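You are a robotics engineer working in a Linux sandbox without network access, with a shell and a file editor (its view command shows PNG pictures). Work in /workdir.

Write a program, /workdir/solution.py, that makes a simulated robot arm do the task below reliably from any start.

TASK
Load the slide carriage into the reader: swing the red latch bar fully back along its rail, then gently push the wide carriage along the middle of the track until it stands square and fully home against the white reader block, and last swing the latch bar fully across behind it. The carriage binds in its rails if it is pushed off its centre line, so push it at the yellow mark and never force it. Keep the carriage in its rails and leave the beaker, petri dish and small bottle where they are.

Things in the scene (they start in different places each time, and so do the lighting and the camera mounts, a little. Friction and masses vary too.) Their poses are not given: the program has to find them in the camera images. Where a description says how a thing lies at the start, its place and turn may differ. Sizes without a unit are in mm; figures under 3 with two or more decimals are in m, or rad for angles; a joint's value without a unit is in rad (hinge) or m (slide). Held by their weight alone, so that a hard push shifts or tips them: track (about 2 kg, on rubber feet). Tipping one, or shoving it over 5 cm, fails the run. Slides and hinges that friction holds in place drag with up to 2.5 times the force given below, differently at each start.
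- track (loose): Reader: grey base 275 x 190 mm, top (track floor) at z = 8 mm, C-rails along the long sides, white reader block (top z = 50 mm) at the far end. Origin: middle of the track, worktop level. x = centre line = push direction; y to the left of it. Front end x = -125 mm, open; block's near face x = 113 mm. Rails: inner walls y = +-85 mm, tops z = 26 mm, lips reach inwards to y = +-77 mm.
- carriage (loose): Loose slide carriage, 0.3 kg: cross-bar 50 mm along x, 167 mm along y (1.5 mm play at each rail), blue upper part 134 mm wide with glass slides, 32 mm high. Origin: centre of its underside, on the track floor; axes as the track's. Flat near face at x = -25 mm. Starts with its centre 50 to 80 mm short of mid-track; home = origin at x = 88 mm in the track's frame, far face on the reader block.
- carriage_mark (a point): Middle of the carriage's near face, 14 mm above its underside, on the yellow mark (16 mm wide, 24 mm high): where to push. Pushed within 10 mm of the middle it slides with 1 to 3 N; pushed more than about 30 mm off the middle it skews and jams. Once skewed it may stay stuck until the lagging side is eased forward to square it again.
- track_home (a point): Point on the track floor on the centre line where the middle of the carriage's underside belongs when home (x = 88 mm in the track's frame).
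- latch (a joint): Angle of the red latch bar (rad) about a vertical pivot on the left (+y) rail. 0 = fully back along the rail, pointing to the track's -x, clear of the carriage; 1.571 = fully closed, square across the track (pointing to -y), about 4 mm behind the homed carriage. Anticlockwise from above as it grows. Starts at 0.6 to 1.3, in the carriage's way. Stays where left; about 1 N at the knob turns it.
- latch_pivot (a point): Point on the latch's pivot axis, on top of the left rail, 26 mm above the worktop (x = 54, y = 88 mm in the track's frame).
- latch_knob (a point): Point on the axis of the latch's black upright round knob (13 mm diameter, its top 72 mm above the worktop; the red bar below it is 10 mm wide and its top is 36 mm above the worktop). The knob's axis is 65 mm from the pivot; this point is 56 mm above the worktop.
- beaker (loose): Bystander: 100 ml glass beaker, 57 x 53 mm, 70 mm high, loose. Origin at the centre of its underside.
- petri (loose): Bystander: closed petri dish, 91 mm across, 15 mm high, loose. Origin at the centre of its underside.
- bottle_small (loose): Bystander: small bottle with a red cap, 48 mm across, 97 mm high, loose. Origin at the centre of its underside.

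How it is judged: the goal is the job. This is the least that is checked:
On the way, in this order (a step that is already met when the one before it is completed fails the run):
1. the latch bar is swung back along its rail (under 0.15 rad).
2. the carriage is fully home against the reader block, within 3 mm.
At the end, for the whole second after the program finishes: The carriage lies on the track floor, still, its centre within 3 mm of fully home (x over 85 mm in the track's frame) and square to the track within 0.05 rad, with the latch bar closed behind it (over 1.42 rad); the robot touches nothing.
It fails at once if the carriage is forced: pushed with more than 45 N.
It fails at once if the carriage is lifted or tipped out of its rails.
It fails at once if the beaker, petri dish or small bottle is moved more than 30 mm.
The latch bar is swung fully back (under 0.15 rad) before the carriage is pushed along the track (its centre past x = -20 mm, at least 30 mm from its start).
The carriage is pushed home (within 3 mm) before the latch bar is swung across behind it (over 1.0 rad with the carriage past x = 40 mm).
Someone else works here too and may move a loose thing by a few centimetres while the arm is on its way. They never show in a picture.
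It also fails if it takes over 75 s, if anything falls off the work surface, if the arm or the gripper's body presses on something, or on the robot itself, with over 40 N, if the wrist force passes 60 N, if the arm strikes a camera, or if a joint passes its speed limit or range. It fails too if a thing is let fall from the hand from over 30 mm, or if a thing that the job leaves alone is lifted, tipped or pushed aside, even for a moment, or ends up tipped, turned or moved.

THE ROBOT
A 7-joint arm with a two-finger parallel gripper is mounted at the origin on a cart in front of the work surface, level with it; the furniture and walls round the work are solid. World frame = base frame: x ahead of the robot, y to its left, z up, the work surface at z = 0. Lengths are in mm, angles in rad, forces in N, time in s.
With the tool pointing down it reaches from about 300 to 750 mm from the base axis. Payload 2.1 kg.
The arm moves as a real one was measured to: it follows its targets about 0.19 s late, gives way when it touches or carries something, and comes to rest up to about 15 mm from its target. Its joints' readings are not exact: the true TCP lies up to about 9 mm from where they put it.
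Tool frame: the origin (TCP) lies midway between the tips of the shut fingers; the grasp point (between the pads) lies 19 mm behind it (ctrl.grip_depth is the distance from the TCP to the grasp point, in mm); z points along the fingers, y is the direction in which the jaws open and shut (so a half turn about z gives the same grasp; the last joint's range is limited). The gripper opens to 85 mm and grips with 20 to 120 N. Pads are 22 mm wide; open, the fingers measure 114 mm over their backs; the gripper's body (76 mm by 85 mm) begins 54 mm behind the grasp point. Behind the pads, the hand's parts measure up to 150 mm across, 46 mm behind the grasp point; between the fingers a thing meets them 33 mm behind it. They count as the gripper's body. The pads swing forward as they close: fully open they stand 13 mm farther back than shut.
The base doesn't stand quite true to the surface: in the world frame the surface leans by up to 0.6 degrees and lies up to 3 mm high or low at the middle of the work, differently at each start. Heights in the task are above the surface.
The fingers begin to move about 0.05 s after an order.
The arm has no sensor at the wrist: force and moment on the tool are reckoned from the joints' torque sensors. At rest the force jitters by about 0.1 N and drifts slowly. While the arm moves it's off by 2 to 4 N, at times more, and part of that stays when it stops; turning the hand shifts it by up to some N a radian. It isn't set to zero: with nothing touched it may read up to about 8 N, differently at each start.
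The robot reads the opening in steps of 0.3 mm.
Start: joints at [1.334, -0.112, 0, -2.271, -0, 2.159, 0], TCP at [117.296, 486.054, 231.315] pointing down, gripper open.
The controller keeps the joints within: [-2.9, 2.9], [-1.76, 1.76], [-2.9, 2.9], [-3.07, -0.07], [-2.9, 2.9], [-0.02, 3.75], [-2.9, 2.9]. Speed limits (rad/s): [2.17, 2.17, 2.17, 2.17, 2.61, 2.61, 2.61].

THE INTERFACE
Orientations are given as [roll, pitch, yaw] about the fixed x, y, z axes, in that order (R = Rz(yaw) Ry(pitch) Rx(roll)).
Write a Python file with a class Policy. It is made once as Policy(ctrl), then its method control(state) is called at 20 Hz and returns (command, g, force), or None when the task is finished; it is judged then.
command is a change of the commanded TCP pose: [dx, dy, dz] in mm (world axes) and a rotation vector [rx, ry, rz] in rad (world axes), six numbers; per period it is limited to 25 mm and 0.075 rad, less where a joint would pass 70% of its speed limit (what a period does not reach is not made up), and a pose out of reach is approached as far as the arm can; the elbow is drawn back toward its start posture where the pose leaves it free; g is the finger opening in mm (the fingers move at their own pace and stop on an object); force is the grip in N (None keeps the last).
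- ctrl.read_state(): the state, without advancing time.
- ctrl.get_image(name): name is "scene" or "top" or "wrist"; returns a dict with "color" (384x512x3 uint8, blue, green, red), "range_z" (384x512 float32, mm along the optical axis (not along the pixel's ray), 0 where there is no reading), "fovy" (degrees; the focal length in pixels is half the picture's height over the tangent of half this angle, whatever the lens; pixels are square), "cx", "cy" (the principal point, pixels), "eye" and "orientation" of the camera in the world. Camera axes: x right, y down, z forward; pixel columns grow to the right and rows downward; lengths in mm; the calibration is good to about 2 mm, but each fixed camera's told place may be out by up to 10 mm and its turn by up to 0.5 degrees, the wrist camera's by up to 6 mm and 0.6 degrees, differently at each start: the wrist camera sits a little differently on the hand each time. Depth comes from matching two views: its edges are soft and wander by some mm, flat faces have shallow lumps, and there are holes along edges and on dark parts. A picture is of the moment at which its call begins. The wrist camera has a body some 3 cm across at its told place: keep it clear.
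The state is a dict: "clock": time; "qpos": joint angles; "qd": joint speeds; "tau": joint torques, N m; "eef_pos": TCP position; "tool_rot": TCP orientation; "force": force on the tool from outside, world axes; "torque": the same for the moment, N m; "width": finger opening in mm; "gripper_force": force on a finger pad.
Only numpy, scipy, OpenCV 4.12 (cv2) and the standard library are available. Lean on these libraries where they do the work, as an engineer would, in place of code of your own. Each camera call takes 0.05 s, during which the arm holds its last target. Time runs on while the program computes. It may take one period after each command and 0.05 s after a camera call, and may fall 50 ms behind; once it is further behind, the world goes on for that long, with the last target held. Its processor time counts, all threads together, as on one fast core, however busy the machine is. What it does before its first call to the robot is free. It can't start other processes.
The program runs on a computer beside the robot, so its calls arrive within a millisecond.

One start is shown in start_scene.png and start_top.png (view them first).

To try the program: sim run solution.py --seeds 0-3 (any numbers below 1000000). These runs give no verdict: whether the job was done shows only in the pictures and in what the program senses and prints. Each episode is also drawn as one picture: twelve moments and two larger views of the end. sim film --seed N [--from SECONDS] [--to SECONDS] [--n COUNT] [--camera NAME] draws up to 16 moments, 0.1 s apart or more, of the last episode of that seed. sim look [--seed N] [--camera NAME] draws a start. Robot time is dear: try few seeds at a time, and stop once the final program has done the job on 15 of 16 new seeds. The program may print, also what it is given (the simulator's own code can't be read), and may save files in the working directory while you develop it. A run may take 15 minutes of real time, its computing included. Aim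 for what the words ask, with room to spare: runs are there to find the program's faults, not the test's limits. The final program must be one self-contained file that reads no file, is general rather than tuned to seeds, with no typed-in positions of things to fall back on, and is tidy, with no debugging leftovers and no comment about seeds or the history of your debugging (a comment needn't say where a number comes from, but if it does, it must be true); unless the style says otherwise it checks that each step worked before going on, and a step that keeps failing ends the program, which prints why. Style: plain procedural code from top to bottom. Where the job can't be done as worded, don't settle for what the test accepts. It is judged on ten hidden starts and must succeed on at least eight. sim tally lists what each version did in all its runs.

View /workdir/start_scene.png

View /workdir/start_top.png

```bash
cd /workdir; ls -la; sim --help; sim run --help; sim look --help; sim film --help; nproc; python3 -c "import matplotlib; print(matplotlib.__version__)"
```

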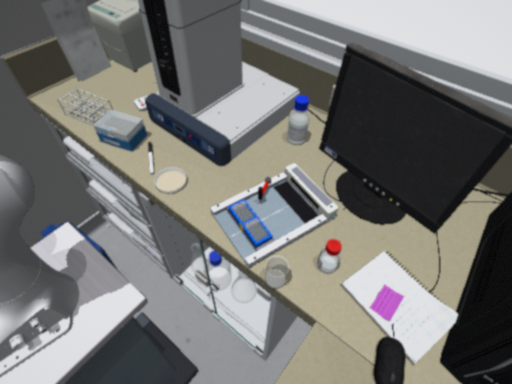

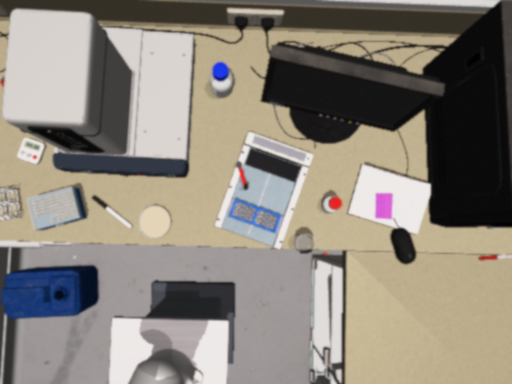

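```text
total 500
drwxr-xr-x  3 agent agent   4096 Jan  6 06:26 .
drwxr-xr-x 23 root  root    4096 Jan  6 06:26 ..
drwxr-xr-x  2 agent agent   4096 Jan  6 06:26 pics
-rw-r--r--  1 agent agent 275076 Jan  1  1970 start_scene.png
-rw-r--r--  1 agent agent 218696 Jan  1  1970 start_top.png
usage: sim [-h] {run,look,film,tally} ...

positional arguments:
  {run,look,film,tally}

options:
  -h, --help            show this help message and exit
usage: sim run [-h] [--seeds SEEDS] [--film] program

positional arguments:
  program

options:
  -h, --help     show this help message and exit
  --seeds SEEDS
  --film
usage: sim look [-h] [--seed SEED] [--camera CAMERA]

options:
  -h, --help       show this help message and exit
  --seed SEED
  --camera CAMERA
usage: sim film [-h] [--seed SEED] [--from START] [--to STOP] [--n N]
                [--camera CAMERA]

options:
  -h, --help       show this help message and exit
  --seed SEED
  --from START
  --to STOP
  --n N
  --camera CAMERA
4
Traceback (most recent call last):
  File "<string>", line 1, in <module>
    import matplotlib; print(matplotlib.__version__)
    ^^^^^^^^^^^^^^^^^
ModuleNotFoundError: No module named 'matplotlib'
```

```bash
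cd /workdir; mkdir -p data; cat > grab.py <<'E'
import numpy as np, pickle, time
class Policy:
    def __init__(s, ctrl): s.c=ctrl
    def control(s, st):
        d={n:s.c.get_image(n) for n in ("scene","top","wrist")}
        d['state']=st
        pickle.dump(d,open('/workdir/data/s_%d.pkl'%int(time.time()*1000),'wb'))
        print(st)
        for n in ("scene","top","wrist"): print(n,{k:v for k,v in d[n].items() if k not in('color','range_z')})
        print([a for a in dir(s.c) if not a.startswith('_')], s.c.grip_depth)
        return None
E
time sim run grab.py --seeds 0-5; ls data pics; sim tally
```

```text
seed 0: ran (1.45 s)
  peaks (forces smoothed over 0.04 s; joint_speed as a share of its limit): {'wrist_N': 0.03, 'joint_speed': 0.0}
  printed:
    {'clock': 0.0, 'qpos': array([ 1.33397871e+00, -1.10957152e-01,  4.11192589e-05, -2.27360526e+00,
           -4.75071085e-07,  2.15907771e+00,  4.06013608e-05]), 'qd': array([-3.23267260e-03, -1.69000685e-03, -2.62377992e-03,  7.73126791e-06,
            1.79812149e-03,  4.90172146e-03,  4.26012219e-04]), 'tau': array([ 8.16923427e-01, -2.75179034e+01,  6.68425073e-01,  2.30115505e+01,
            8.75162781e-01,  2.27858302e+00, -1.75520907e-02]), 'eef_pos': array([116.98370802, 484.79747412, 229.71392527]), 'tool_rot': array([3.14158756, 0.0035704 , 1.33397923]), 'force': array([ 1.87833458,  1.295062  , -2.02154695]), 'torque': array([ 0.17351188, -0.41030262, -0.10200232]), 'gripper_force': 0.0, 'width': 85.412}
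    scene {'fovy': 60.90606050627362, 'cx': 252.20923597872587, 'cy': 186.87017343077952, 'eye': array([  76.0273158 , -515.80324343,  718.68961347]), 'orientation': array([-2.4692862 ,  0.03001817, -0.9469217 ])}
    top {'fovy': 42.517664521722814, 'cx': 246.8495407872142, 'cy': 192.35094049211227, 'eye': array([ 399.19475246, -170.34102861, 1378.43978186]), 'orientation': array([-3.05259907,  0.00415604, -1.57096798])}
    wrist {'fovy': 63.52824306249614, 'cx': 255.39510583853937, 'cy': 195.91281030899677, 'eye': array([109.5771414 , 400.92549298, 374.34449215]), 'orientation': array([2.81453588e+00, 3.03736063e-05, 2.90572609e+00])}
    ['MotionError', 'get_image', 'grip_depth', 'read_state'] 18.700000000000003
seed 1: ran (1.45 s)
  peaks (forces smoothed over 0.04 s; joint_speed as a share of its limit): {'wrist_N': 0.03, 'joint_speed': 0.0}
  printed:
    {'clock': 0.0, 'qpos': array([ 1.33400433e+00, -1.10912849e-01,  5.07460889e-06, -2.27361386e+00,
            7.18820023e-06,  2.15914885e+00, -1.08881010e-05]), 'qd': array([-0.00270585, -0.00014977,  0.00329281,  0.00250993,  0.00173807,
            0.00243708,  0.00144675]), 'tau': array([-8.13522946e-03, -2.66596210e+01, -1.35135395e-01,  2.39835744e+01,
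            5.31507882e-01,  3.05427562e+00, -8.19528835e-03]), 'eef_pos': array([116.98963153, 484.80810377, 229.69413154]), 'tool_rot': array([-3.14158721,  0.00355217,  1.33401627]), 'force': array([-0.4467472 , -2.88525294, -0.56581893]), 'torque': array([-0.11499579,  0.02837727, -0.08880969]), 'gripper_force': 0.0, 'width': 85.412}
    scene {'fovy': 60.90606050627362, 'cx': 252.20923597872587, 'cy': 186.87017343077952, 'eye': array([  99.75202389, -491.85166416,  720.04118914]), 'orientation': array([-2.46133933,  0.00885408, -0.93390434])}
    top {'fovy': 42.517664521722814, 'cx': 246.8495407872142, 'cy': 192.35094049211227, 'eye': array([ 405.11477777, -171.10027583, 1368.7396474 ]), 'orientation': array([-3.08489035, -0.003414  , -1.58990679])}
    wrist {'fovy': 63.52824306249614, 'cx': 255.39510583853937, 'cy': 195.91281030899677, 'eye': array([109.56889255, 400.93503535, 374.34013816]), 'orientation': array([2.81453631e+00, 3.05386379e-05, 2.90572587e+00])}
    ['MotionError', 'get_image', 'grip_depth', 'read_state'] 18.700000000000003
seed 2: ran (1.45 s)
  peaks (forces smoothed over 0.04 s; joint_speed as a share of its limit): {'wrist_N': 0.04, 'joint_speed': 0.0}
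  printed:
    {'clock': 0.0, 'qpos': array([ 1.33403931e+00, -1.10937117e-01,  2.15235430e-05, -2.27361177e+00,
           -2.10896793e-05,  2.15916671e+00,  6.46778035e-06]), 'qd': array([ 0.00184446,  0.00101653,  0.00195623, -0.00231416,  0.00160545,
            0.0004085 ,  0.00052942]), 'tau': array([ -0.12135296, -27.79141053,  -0.22113588,  23.69871028,
             0.44271497,   2.70583615,   0.09262861]), 'eef_pos': array([116.97197167, 484.82102169, 229.70873665]), 'tool_rot': array([3.14157275, 0.00350794, 1.33406593]), 'force': array([-0.16113602,  0.25765244, -2.17411455]), 'torque': array([0.04655578, 0.15565531, 0.01207856]), 'gripper_force': 0.0, 'width': 85.412}
    scene {'fovy': 60.90606050627362, 'cx': 252.20923597872587, 'cy': 186.87017343077952, 'eye': array([  68.68635908, -513.87400072,  718.76233469]), 'orientation': array([-2.46384262,  0.00622222, -0.93088063])}
    top {'fovy': 42.517664521722814, 'cx': 246.8495407872142, 'cy': 192.35094049211227, 'eye': array([ 381.09904016, -191.00696132, 1400.49894652]), 'orientation': array([-3.05198962,  0.01346607, -1.60077511])}
    wrist {'fovy': 63.52824306249614, 'cx': 255.39510583853937, 'cy': 195.91281030899677, 'eye': array([109.55338721, 400.92332138, 374.33948214]), 'orientation': array([2.81453557e+00, 3.03632812e-05, 2.90572547e+00])}
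    ['MotionError', 'get_image', 'grip_depth', 'read_state'] 18.700000000000003
seed 3: ran (1.45 s)
  peaks (forces smoothed over 0.04 s; joint_speed as a share of its limit): {'wrist_N': 0.04, 'joint_speed': 0.0}
  printed:
    {'clock': 0.0, 'qpos': array([ 1.33401429e+00, -1.10935346e-01, -4.12029349e-06, -2.27360925e+00,
            4.21427982e-05,  2.15913297e+00,  1.45843438e-05]), 'qd': array([ 1.22913931e-04,  1.70031576e-03, -9.94750806e-04, -1.37176725e-03,
            7.00165073e-06, -2.10550299e-03, -2.84204179e-04]), 'tau': array([  0.67174457, -25.44851768,   0.57044653,  21.27187496,
             0.65855802,   2.04246516,   0.06090825]), 'eef_pos': array([116.9828239 , 484.80957801, 229.70605584]), 'tool_rot': array([-3.14155727,  0.00354093,  1.33397223]), 'force': array([1.11311698, 1.0887665 , 2.23929544]), 'torque': array([ 0.1490043 , -0.11441764, -0.02594908]), 'gripper_force': 0.0, 'width': 85.412}
    scene {'fovy': 60.90606050627362, 'cx': 252.20923597872587, 'cy': 186.87017343077952, 'eye': array([  73.63616191, -498.37640713,  719.45975425]), 'orientation': array([-2.4522915 , -0.02355062, -0.87747994])}
    top {'fovy': 42.517664521722814, 'cx': 246.8495407872142, 'cy': 192.35094049211227, 'eye': array([ 384.51348848, -185.47657038, 1391.93342952]), 'orientation': array([-3.05920286,  0.00421075, -1.583109  ])}
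    wrist {'fovy': 63.52824306249614, 'cx': 255.39510583853937, 'cy': 195.91281030899677, 'eye': array([109.57114817, 400.92808232, 374.34287957]), 'orientation': array([2.81453594e+00, 3.02315260e-05, 2.90572553e+00])}
    ['MotionError', 'get_image', 'grip_depth', 'read_state'] 18.700000000000003
seed 4: ran (1.45 s)
  peaks (forces smoothed over 0.04 s; joint_speed as a share of its limit): {'wrist_N': 0.05, 'joint_speed': 0.0}
  printed:
    {'clock': 0.0, 'qpos': array([ 1.33401091e+00, -1.10909919e-01,  1.41327861e-05, -2.27357112e+00,
            1.26756894e-05,  2.15913367e+00, -4.14879833e-05]), 'qd': array([-0.00098119, -0.00163278, -0.00153155,  0.00016133,  0.00132206,
           -0.00035542, -0.00012749]), 'tau': array([ -1.69297718, -26.92050584,  -1.77740015,  24.03154197,
            -0.17614033,   3.17710312,  -0.16953497]), 'eef_pos': array([116.98440038, 484.82342088, 229.71065481]), 'tool_rot': array([-3.14158355,  0.00352754,  1.3340594 ]), 'force': array([-4.01011736, -1.32990268, -0.64135194]), 'torque': array([-0.15701033,  0.61407112, -0.23912274]), 'gripper_force': 0.0, 'width': 85.412}
    scene {'fovy': 60.90606050627362, 'cx': 252.20923597872587, 'cy': 186.87017343077952, 'eye': array([  91.25555531, -485.38279162,  747.82317568]), 'orientation': array([-2.50011742e+00,  3.98924401e-04, -9.44828105e-01])}
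    top {'fovy': 42.517664521722814, 'cx': 246.8495407872142, 'cy': 192.35094049211227, 'eye': array([ 404.80869007, -171.81674739, 1366.4369932 ]), 'orientation': array([-3.05588882, -0.00707981, -1.60625661])}
    wrist {'fovy': 63.52824306249614, 'cx': 255.39510583853937, 'cy': 195.91281030899677, 'eye': array([109.56877598, 400.93739968, 374.33986706]), 'orientation': array([2.81453665e+00, 3.04723323e-05, 2.90572594e+00])}
    ['MotionError', 'get_image', 'grip_depth', 'read_state'] 18.700000000000003
seed 5: ran (1.45 s)
  peaks (forces smoothed over 0.04 s; joint_speed as a share of its limit): {'wrist_N': 0.03, 'joint_speed': 0.0}
  printed:
    {'clock': 0.0, 'qpos': array([ 1.33401631e+00, -1.10967724e-01,  7.66542817e-06, -2.27365701e+00,
            1.73063823e-05,  2.15909735e+00, -4.95432851e-05]), 'qd': array([-1.64220100e-03, -2.93144028e-03,  7.89036114e-04, -9.32958890e-05,
            1.49555068e-03, -3.96456545e-03, -2.02467627e-03]), 'tau': array([ -0.41748078, -27.25463573,  -0.53715308,  23.67590645,
             0.64241327,   3.05815237,   0.261286  ]), 'eef_pos': array([116.97441053, 484.78380769, 229.69752898]), 'tool_rot': array([-3.14157896,  0.00359193,  1.33406387]), 'force': array([-0.66670523, -1.17284354, -0.57755008]), 'torque': array([-0.31300425,  0.09221377,  0.18057562]), 'gripper_force': 0.0, 'width': 85.412}
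    scene {'fovy': 60.90606050627362, 'cx': 252.20923597872587, 'cy': 186.87017343077952, 'eye': array([  84.84494532, -487.75806641,  713.9874018 ]), 'orientation': array([-2.4326173 ,  0.01522176, -0.9621125 ])}
    top {'fovy': 42.517664521722814, 'cx': 246.8495407872142, 'cy': 192.35094049211227, 'eye': array([ 372.73069217, -186.73908682, 1393.1991079 ]), 'orientation': array([-3.04380557,  0.00653753, -1.59332469])}
    wrist {'fovy': 63.52824306249614, 'cx': 255.39510583853937, 'cy': 195.91281030899677, 'eye': array([109.55949263, 400.920379  , 374.34137394]), 'orientation': array([2.81453562e+00, 3.05698251e-05, 2.90572614e+00])}
    ['MotionError', 'get_image', 'grip_depth', 'read_state'] 18.700000000000003
6 run
data:
s_1799216834892.pkl
s_1799216834973.pkl
s_1799216834984.pkl
s_1799216834996.pkl
s_1799216840838.pkl
s_1799216840930.pkl

pics:
version 1, grab.py: 6 runs, on seeds 0-5; peak wrist force 0 N, highest fall 0 mm, largest shift of a thing to be left alone 0 mm
The program as it stands hasn't run.

real	0m13.712s
user	0m0.030s
sys	0m0.005s
```

```bash
cd /workdir; cat > view.py <<'E'
import pickle,glob,numpy as np,cv2
from scipy.spatial.transform import Rotation as Ro
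def cloud(im):
    z=im['range_z'];h,w=z.shape;f=h/2/np.tan(np.radians(im['fovy'])/2)
    u,v=np.meshgrid(np.arange(w),np.arange(h))
    p=np.stack([(u-im['cx'])/f*z,(v-im['cy'])/f*z,z],-1)
    return p@Ro.from_euler('xyz',im['orientation']).as_matrix().T+im['eye']
if __name__=='__main__':
  D=[pickle.load(open(f,'rb')) for f in sorted(glob.glob('data/s_*.pkl'))]
  cv2.imwrite('pics/tops.png',np.vstack([np.hstack([d['top']['color'] for d in D[i:i+3]]) for i in (0,3)]))
  cv2.imwrite('pics/scenes.png',np.vstack([np.hstack([d['scene']['color'] for d in D[i:i+3]]) for i in (0,3)]))
  d=D[0]
  o=[]
  for n in ('top','scene','wrist'):
    z=cloud(d[n])[...,2]; c=cv2.applyColorMap(np.clip((z+20)*2,0,255).astype(np.uint8),cv2.COLORMAP_JET); c[d[n]['range_z']==0]=0
    o.append(np.vstack([d[n]['color'],c]))
  cv2.imwrite('pics/d.png',np.hstack(o))
E
python3 view.py
```

View /workdir/pics/tops.png

View /workdir/pics/scenes.png

View /workdir/pics/d.png

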